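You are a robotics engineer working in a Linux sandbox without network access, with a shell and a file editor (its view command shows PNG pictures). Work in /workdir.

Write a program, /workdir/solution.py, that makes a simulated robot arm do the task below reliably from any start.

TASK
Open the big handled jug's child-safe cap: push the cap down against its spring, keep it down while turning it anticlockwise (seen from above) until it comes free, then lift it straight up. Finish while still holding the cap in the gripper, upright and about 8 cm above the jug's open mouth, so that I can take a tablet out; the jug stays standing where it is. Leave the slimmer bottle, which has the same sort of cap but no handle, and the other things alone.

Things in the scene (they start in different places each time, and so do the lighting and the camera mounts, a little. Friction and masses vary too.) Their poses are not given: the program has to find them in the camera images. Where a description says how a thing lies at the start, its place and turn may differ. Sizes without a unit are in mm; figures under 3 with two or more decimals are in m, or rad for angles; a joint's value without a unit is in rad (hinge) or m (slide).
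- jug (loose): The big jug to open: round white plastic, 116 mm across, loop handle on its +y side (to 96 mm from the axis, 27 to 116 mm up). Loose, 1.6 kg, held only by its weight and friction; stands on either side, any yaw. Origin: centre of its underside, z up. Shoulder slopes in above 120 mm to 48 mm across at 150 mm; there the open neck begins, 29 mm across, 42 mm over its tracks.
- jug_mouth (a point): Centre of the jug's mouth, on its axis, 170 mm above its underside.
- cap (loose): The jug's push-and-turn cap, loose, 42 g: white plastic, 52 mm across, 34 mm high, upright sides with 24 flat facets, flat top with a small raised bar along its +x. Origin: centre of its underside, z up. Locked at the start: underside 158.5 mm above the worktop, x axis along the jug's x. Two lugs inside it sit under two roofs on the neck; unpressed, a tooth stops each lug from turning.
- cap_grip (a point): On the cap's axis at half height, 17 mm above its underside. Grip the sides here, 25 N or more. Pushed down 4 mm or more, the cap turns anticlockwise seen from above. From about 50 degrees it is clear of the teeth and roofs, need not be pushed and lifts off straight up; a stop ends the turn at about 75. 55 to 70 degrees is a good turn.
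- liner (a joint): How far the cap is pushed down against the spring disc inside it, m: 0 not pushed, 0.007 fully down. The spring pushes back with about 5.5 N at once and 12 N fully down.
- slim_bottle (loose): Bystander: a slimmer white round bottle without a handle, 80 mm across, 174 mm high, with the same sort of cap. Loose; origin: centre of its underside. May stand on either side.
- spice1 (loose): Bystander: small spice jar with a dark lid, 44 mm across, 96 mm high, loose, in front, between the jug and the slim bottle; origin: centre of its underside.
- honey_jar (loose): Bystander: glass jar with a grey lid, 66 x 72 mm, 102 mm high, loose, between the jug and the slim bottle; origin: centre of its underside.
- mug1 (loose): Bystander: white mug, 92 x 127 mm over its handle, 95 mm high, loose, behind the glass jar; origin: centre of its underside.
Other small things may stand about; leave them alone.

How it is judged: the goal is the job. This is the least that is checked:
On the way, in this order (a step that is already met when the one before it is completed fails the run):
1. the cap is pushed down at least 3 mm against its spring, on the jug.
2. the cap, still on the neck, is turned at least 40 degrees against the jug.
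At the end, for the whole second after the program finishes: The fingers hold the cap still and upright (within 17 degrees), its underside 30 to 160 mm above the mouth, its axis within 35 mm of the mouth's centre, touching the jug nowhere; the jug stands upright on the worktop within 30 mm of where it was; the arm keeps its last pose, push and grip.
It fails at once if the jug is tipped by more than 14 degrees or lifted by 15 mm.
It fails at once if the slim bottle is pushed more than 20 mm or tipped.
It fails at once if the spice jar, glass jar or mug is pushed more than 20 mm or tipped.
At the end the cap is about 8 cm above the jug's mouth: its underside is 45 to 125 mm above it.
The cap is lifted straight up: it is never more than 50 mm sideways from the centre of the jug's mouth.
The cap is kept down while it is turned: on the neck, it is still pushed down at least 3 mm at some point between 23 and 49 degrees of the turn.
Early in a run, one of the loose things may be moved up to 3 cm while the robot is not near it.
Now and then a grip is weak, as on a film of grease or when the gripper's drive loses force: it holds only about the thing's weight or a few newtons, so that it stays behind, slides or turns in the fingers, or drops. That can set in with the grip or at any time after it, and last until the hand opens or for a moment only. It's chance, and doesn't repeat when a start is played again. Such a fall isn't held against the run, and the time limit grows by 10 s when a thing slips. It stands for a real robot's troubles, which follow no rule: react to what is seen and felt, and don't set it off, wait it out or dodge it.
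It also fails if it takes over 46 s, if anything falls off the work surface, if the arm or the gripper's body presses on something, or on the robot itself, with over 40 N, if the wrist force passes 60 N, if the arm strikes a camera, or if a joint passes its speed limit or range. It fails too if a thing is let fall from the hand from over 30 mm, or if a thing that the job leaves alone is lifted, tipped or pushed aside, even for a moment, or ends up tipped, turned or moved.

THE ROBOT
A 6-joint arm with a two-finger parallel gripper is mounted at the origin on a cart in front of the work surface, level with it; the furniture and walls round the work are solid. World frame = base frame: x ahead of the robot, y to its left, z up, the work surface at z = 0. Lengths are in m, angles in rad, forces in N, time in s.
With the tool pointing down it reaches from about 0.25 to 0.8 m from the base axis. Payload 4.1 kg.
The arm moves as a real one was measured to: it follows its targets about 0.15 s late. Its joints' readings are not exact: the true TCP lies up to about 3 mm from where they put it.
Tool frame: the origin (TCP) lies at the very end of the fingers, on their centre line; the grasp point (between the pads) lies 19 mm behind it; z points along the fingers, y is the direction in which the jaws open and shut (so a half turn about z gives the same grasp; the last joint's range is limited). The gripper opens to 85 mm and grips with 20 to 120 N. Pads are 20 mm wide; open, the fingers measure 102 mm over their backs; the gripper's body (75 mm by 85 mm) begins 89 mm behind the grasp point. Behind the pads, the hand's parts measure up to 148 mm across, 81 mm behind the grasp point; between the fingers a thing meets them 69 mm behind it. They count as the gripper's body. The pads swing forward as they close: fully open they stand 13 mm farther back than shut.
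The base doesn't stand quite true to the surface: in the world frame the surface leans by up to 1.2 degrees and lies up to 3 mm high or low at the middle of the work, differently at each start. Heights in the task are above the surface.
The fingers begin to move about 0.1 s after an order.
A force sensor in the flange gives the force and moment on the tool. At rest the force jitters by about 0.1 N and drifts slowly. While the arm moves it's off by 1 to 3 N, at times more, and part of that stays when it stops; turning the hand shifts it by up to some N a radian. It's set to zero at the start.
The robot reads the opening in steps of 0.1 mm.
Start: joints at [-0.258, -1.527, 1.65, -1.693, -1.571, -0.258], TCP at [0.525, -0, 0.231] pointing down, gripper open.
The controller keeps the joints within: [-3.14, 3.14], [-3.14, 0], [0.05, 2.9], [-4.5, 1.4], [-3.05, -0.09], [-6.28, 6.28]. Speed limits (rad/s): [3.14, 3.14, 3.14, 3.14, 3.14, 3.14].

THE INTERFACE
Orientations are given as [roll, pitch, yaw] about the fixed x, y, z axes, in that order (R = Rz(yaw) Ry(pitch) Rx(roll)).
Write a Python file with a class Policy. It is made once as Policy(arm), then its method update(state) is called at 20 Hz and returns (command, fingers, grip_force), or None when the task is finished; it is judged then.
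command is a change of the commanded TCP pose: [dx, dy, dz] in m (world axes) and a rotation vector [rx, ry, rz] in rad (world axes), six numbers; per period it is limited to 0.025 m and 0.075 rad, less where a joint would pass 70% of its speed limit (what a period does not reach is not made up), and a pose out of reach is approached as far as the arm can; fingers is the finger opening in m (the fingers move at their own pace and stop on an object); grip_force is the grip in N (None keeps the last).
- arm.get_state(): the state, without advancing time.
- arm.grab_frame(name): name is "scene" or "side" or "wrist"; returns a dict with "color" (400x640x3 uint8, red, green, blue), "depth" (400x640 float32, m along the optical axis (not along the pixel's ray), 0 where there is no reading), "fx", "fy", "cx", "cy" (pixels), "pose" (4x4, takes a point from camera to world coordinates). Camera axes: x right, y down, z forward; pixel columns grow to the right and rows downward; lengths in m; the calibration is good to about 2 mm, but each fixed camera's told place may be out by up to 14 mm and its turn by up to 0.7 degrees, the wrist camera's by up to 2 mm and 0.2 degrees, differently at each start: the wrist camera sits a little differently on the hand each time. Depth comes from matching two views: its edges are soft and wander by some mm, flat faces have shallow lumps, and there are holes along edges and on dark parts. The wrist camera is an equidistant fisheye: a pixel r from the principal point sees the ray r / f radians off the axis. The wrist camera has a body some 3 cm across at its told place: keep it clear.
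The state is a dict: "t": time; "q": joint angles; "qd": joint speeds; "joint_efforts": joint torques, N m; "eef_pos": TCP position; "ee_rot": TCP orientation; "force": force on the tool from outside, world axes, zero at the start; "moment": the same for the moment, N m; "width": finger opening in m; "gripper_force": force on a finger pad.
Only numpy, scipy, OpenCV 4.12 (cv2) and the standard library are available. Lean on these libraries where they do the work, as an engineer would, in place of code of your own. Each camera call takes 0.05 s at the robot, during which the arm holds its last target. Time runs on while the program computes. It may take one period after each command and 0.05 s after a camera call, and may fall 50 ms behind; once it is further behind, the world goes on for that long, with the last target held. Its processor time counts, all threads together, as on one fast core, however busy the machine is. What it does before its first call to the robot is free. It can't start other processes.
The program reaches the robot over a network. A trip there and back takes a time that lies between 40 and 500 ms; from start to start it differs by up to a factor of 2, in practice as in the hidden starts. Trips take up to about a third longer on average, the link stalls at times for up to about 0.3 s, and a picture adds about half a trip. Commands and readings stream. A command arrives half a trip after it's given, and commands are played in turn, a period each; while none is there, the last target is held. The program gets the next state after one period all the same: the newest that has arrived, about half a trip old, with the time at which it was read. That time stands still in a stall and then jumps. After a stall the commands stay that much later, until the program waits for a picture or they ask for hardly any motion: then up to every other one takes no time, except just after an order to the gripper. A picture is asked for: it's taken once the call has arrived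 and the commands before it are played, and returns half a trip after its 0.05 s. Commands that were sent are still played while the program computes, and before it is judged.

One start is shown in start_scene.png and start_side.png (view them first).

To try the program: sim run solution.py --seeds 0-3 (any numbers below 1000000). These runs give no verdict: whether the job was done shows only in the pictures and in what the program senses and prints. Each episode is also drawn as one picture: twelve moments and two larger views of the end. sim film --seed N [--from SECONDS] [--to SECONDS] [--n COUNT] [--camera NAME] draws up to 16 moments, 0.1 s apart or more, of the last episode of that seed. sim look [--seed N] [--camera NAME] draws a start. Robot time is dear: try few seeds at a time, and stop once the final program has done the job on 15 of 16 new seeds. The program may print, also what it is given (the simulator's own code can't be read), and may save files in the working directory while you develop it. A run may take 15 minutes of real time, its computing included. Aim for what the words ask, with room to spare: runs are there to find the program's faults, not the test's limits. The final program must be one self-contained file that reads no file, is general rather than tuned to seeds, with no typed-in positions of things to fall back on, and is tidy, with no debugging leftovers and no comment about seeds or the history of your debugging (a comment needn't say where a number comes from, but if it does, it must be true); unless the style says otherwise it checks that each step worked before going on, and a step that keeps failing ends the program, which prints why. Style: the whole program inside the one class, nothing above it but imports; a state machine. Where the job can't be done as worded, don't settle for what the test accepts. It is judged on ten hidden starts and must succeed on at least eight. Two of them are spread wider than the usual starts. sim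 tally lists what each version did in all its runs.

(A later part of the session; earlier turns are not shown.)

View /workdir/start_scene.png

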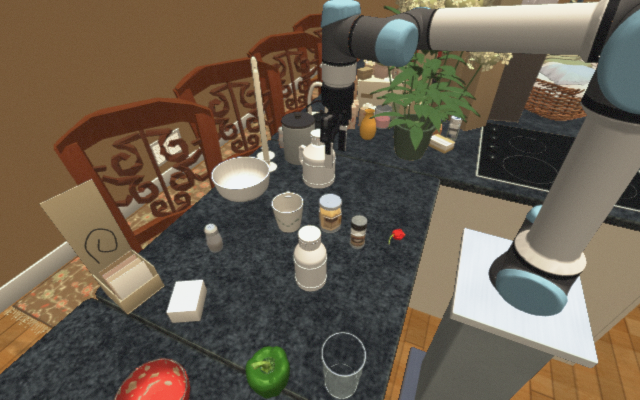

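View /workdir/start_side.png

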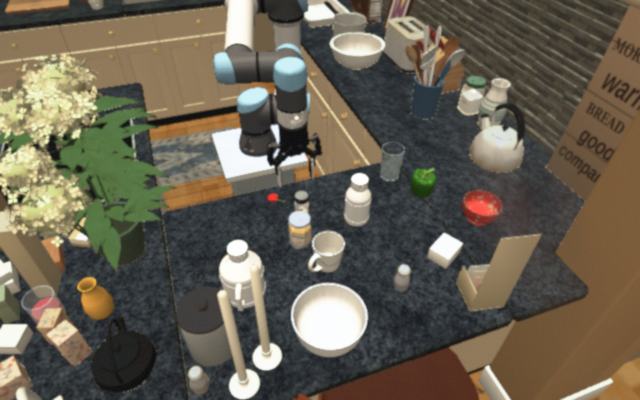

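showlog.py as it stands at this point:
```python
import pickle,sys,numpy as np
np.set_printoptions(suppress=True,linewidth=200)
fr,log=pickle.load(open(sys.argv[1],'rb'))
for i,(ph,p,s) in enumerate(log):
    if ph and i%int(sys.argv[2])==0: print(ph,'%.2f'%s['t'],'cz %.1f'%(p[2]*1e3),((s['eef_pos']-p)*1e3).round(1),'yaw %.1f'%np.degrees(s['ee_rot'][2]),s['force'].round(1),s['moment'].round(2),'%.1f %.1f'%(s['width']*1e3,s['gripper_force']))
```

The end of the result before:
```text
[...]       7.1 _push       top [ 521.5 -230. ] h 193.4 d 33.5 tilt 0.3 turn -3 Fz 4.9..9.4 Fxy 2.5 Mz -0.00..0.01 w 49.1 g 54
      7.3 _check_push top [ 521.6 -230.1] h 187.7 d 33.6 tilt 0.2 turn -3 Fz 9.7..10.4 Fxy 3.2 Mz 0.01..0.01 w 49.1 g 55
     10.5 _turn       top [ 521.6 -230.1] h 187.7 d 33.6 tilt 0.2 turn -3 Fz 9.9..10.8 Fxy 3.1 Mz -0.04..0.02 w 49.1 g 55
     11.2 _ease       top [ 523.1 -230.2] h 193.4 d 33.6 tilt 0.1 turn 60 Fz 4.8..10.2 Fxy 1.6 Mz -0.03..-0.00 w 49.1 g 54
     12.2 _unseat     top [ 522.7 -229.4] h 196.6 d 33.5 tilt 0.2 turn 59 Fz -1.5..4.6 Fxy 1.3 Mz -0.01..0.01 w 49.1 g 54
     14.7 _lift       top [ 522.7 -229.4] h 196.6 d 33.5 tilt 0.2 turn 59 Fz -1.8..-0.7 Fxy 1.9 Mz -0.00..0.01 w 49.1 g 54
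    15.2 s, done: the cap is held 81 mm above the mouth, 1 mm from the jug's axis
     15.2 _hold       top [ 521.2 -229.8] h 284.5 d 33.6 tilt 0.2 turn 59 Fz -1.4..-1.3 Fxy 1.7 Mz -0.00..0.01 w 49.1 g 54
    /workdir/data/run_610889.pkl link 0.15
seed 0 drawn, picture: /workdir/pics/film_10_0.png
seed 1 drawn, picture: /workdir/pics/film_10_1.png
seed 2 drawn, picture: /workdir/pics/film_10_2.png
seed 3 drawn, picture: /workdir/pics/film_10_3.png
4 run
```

View /workdir/pics/film_10_3.png

```bash
cd /workdir; python3 showlog.py data/run_565493.pkl 4 | sed -n 52,110p
```

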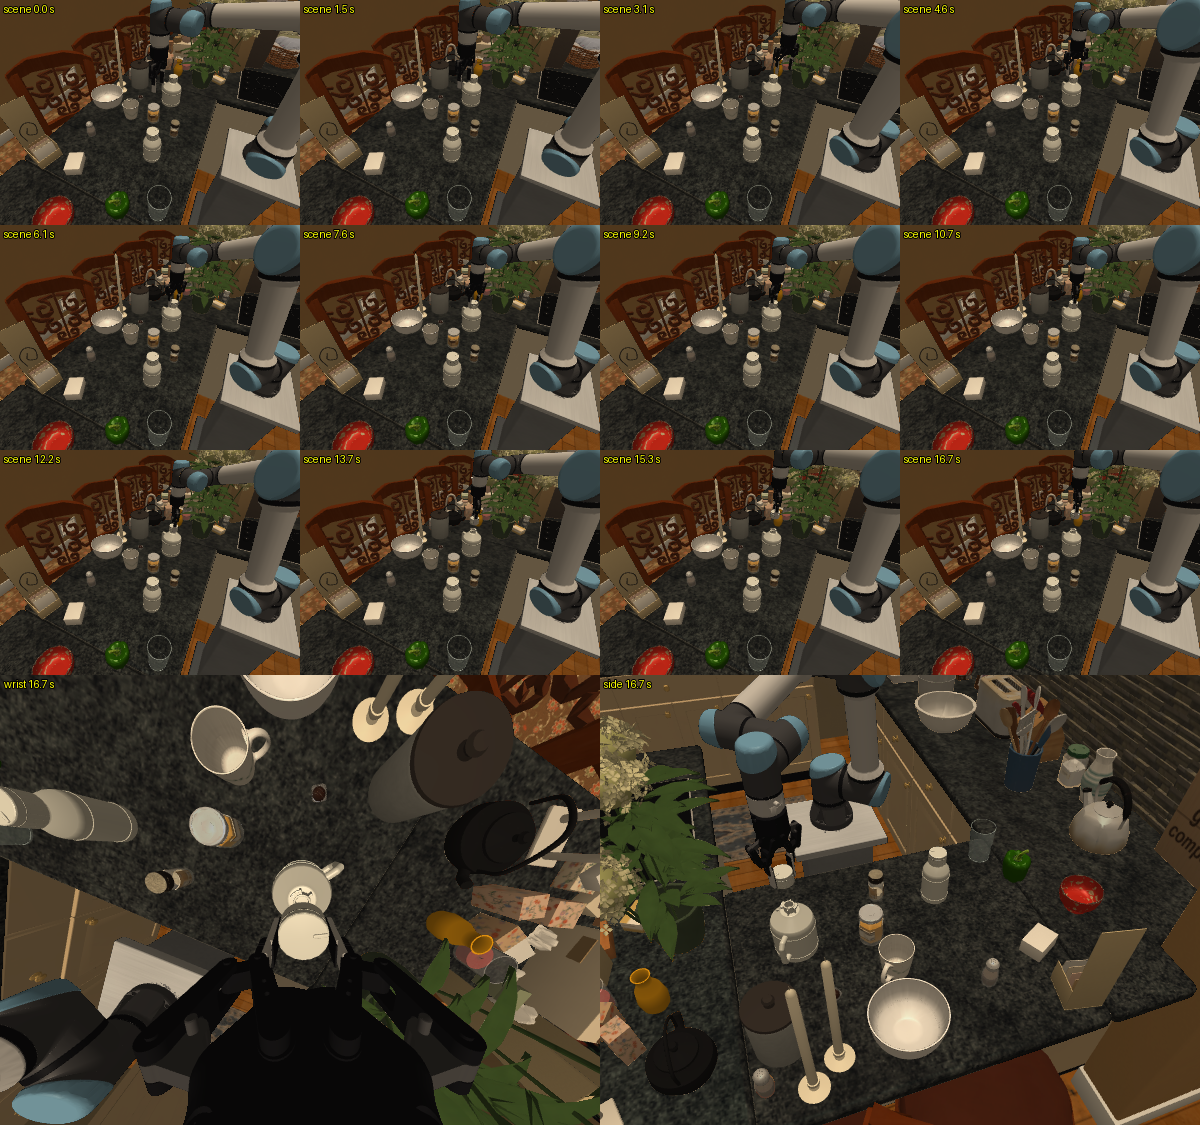

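```text
_descend 11.00 cz 172.9 [ 0.1 -0.2 17.2] yaw -35.5 [ 3.9 -1.9 -0.2] [-0.08 -0.13 -0.03] 85.0 0.0
_descend 11.20 cz 164.1 [ 0.1 -0.1 13. ] yaw -35.5 [ 3.1 -1.4 -0.1] [-0.07 -0.12 -0.04] 85.0 0.0
_descend 11.40 cz 161.7 [ 0.  -0.   5.2] yaw -35.5 [ 3.5 -2.   0.3] [-0.08 -0.13 -0.03] 85.0 0.0
_descend 11.60 cz 161.7 [-0.  -0.   0.6] yaw -35.5 [ 3.4 -1.7  0.3] [-0.07 -0.13 -0.03] 85.0 0.0
_grip 11.80 cz 161.7 [0.  0.  0.1] yaw -35.5 [ 3.9 -1.7  0.6] [-0.07 -0.12 -0.03] 85.0 0.0
_grip 12.00 cz 161.7 [0. 0. 0.] yaw -35.5 [ 3.8 -1.7  0.3] [-0.08 -0.14 -0.04] 82.5 0.0
_grip 12.20 cz 161.7 [0.2 0.2 0.1] yaw -35.5 [9.  5.7 8.4] [ 2.07 -1.56 -0.03] 52.9 3.6
_grip 12.40 cz 161.7 [0.5 0.5 0.5] yaw -35.5 [6.1 3.1 5.4] [ 1.35 -0.95 -0.04] 49.1 53.2
_push 12.77 cz 161.5 [0.5 0.5 0.8] yaw -35.5 [6.3 2.9 5.3] [ 1.34 -0.95 -0.04] 49.1 53.2
_push 12.96 cz 159.7 [0.6 0.5 2.5] yaw -35.5 [6.3 3.5 7.1] [ 1.52 -0.94 -0.04] 49.1 53.3
_push 13.17 cz 157.5 [0.7 0.6 3.6] yaw -35.5 [5.6 4.3 9.1] [ 1.71 -0.8  -0.03] 49.1 53.4
_push 13.37 cz 156.1 [0.7 0.6 3. ] yaw -35.5 [ 5.   4.5 10.6] [ 1.82 -0.67 -0.02] 49.1 53.7
_check_push 13.57 cz 156.0 [0.8 0.7 1.5] yaw -35.5 [ 4.4  5.  11.9] [ 1.92 -0.55 -0.03] 49.1 53.8
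_check_push 13.77 cz 156.0 [0.8 0.7 1.1] yaw -35.5 [ 4.6  4.9 12.5] [ 1.95 -0.5  -0.03] 49.1 53.8
_turn 14.12 cz 156.0 [0.8 0.7 1. ] yaw -35.5 [ 4.5  4.9 12.4] [ 1.95 -0.48 -0.02] 49.1 53.8
_turn 14.32 cz 156.0 [0.8 0.7 1. ] yaw -35.1 [ 5.4  4.6 11.5] [ 1.82 -0.7  -0.1 ] 49.1 53.8
_turn 14.53 cz 156.0 [0.9 0.5 1. ] yaw -33.2 [ 6.6  3.8 11.3] [ 1.54 -1.1  -0.12] 49.1 53.7
_turn 14.72 cz 156.0 [1.  0.5 1. ] yaw -29.5 [ 6.3  3.7 10.9] [ 1.55 -1.12 -0.13] 49.1 53.7
_turn 14.93 cz 156.0 [0.9 0.5 1. ] yaw -24.3 [ 5.6  3.9 10.4] [ 1.54 -0.93 -0.1 ] 49.1 53.7
_turn 15.12 cz 156.0 [0.8 0.4 1. ] yaw -18.3 [ 4.  4. 11.] [ 1.31 -0.7  -0.09] 49.1 53.7
_turn 15.32 cz 156.0 [0.8 0.3 1. ] yaw -11.1 [ 2.7  3.6 10.5] [ 1.08 -0.62 -0.08] 49.1 53.7
_turn 15.53 cz 156.0 [0.7 0.2 0.9] yaw -3.8 [ 1.1  2.  10.5] [ 0.65 -0.3  -0.05] 49.1 53.7
_turn 15.72 cz 156.0 [0.7 0.1 0.9] yaw 3.5 [ 1.4  1.5 11. ] [ 0.37 -0.35 -0.06] 49.1 53.7
_turn 15.93 cz 156.0 [ 0.7 -0.1  0.9] yaw 10.5 [-0.5  0.7 10.1] [ 0.02 -0.06 -0.03] 49.1 53.7
_turn 16.12 cz 156.0 [ 0.7 -0.1  0.9] yaw 16.7 [-1.4  0.2 10.5] [-0.02 -0.02 -0.03] 49.1 53.7
_turn 16.32 cz 156.0 [ 0.7 -0.1  0.9] yaw 21.7 [-2.6 -0.3 11. ] [-0.08  0.07 -0.  ] 49.1 53.7
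_turn 16.52 cz 156.0 [ 0.7 -0.1  0.9] yaw 25.3 [-2.8 -0.  10.9] [-0.1   0.07 -0.01] 49.1 53.7
_turn 16.73 cz 156.0 [ 0.7 -0.1  0.9] yaw 26.9 [-3.1  0.1 10.5] [-0.1   0.08 -0.  ] 49.1 53.7
_turn 16.93 cz 156.0 [ 0.7 -0.1  0.9] yaw 27.4 [-2.8 -0.5 10.7] [-0.1   0.07 -0.01] 49.1 53.7
_ease 17.12 cz 159.0 [ 0.7 -0.1 -2.1] yaw 27.5 [-2.9 -0.6 10.7] [-0.1   0.07 -0.02] 49.1 53.7
_ease 17.32 cz 161.9 [ 0.6 -0.1 -3.7] yaw 27.5 [-2.8 -0.6  8.8] [-0.13 -0.04  0.  ] 49.1 53.6
_ease 17.52 cz 161.9 [ 0.6 -0.1 -0.4] yaw 27.5 [-2.1 -0.8  5.8] [-0.23 -0.28  0.02] 49.1 53.3
_ease 17.73 cz 161.9 [ 0.6 -0.1  0.5] yaw 27.5 [-2.1 -0.7  4.7] [-0.23 -0.37  0.03] 49.1 53.2
_unseat 18.11 cz 163.1 [ 0.5 -0.1 -0.6] yaw 27.5 [-1.7 -0.7  4.8] [-0.21 -0.4   0.02] 49.1 53.2
_unseat 18.31 cz 165.2 [ 0.4 -0.1 -2.1] yaw 27.5 [-3.1 -0.6  1.2] [-0.07 -0.02  0.03] 49.1 52.9
_unseat 18.51 cz 165.9 [ 0.   0.  -1.4] yaw 27.5 [-3.   0.2 -0.7] [ 0.06 -0.    0.03] 49.1 52.7
_unseat 18.71 cz 165.9 [ 0.   0.  -0.2] yaw 27.5 [-3.   0.4 -0.8] [0.05 0.02 0.03] 49.1 52.7
_lift 19.07 cz 166.1 [ 0.   0.  -0.2] yaw 27.5 [-2.8  0.3 -1.2] [ 0.06 -0.07  0.03] 49.1 52.7
_lift 19.27 cz 170.1 [ 0.   0.1 -4.1] yaw 27.5 [-2.7  0.3 -1.3] [ 0.07 -0.08  0.03] 49.1 52.7
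_lift 19.47 cz 178.5 [-0.   0.1 -9.9] yaw 27.5 [-3.2  0.2 -1.1] [ 0.07 -0.02  0.03] 49.1 52.7
_lift 19.67 cz 189.9 [ -0.    0.2 -14.4] yaw 27.5 [-3.6  0.5 -1.2] [-0.01  0.12  0.04] 49.1 52.7
_lift 19.87 cz 203.2 [  0.    0.2 -17.3] yaw 27.5 [-3.7 -0.7 -1.4] [-0.02  0.12  0.03] 49.1 52.7
_lift 20.07 cz 217.1 [  0.    0.2 -18.6] yaw 27.5 [-2.9  0.  -1.4] [-0.01  0.1   0.03] 49.1 52.7
_lift 20.27 cz 230.4 [  0.    0.2 -18.1] yaw 27.5 [-3.2 -0.4 -0.8] [-0.03  0.11  0.02] 49.1 52.7
_lift 20.47 cz 241.8 [  0.1   0.2 -16. ] yaw 27.5 [-3.3 -0.2 -0.8] [-0.02  0.09  0.03] 49.1 52.7
_lift 20.67 cz 250.2 [  0.1   0.1 -12.2] yaw 27.5 [-3.   0.1 -1.2] [-0.02  0.11  0.03] 49.1 52.7
_lift 20.87 cz 254.2 [ 0.   0.1 -6.8] yaw 27.5 [-3.3 -0.  -0.8] [-0.04  0.11  0.03] 49.1 52.7
_lift 21.07 cz 254.4 [ 0.   0.  -1.5] yaw 27.5 [-3.3 -0.2 -0.5] [-0.02  0.11  0.03] 49.1 52.7
_lift 21.27 cz 254.4 [ 0.   0.  -0.1] yaw 27.5 [-3.2  0.2 -0.5] [-0.02  0.11  0.03] 49.1 52.7
_hold 21.62 cz 254.4 [-0.  0. -0.] yaw 27.5 [-3.5  0.2 -0.6] [-0.01  0.11  0.04] 49.1 52.7
_hold 21.82 cz 254.4 [-0.  0. -0.] yaw 27.5 [-3.2  0.1 -0.6] [-0.02  0.12  0.04] 49.1 52.7
```

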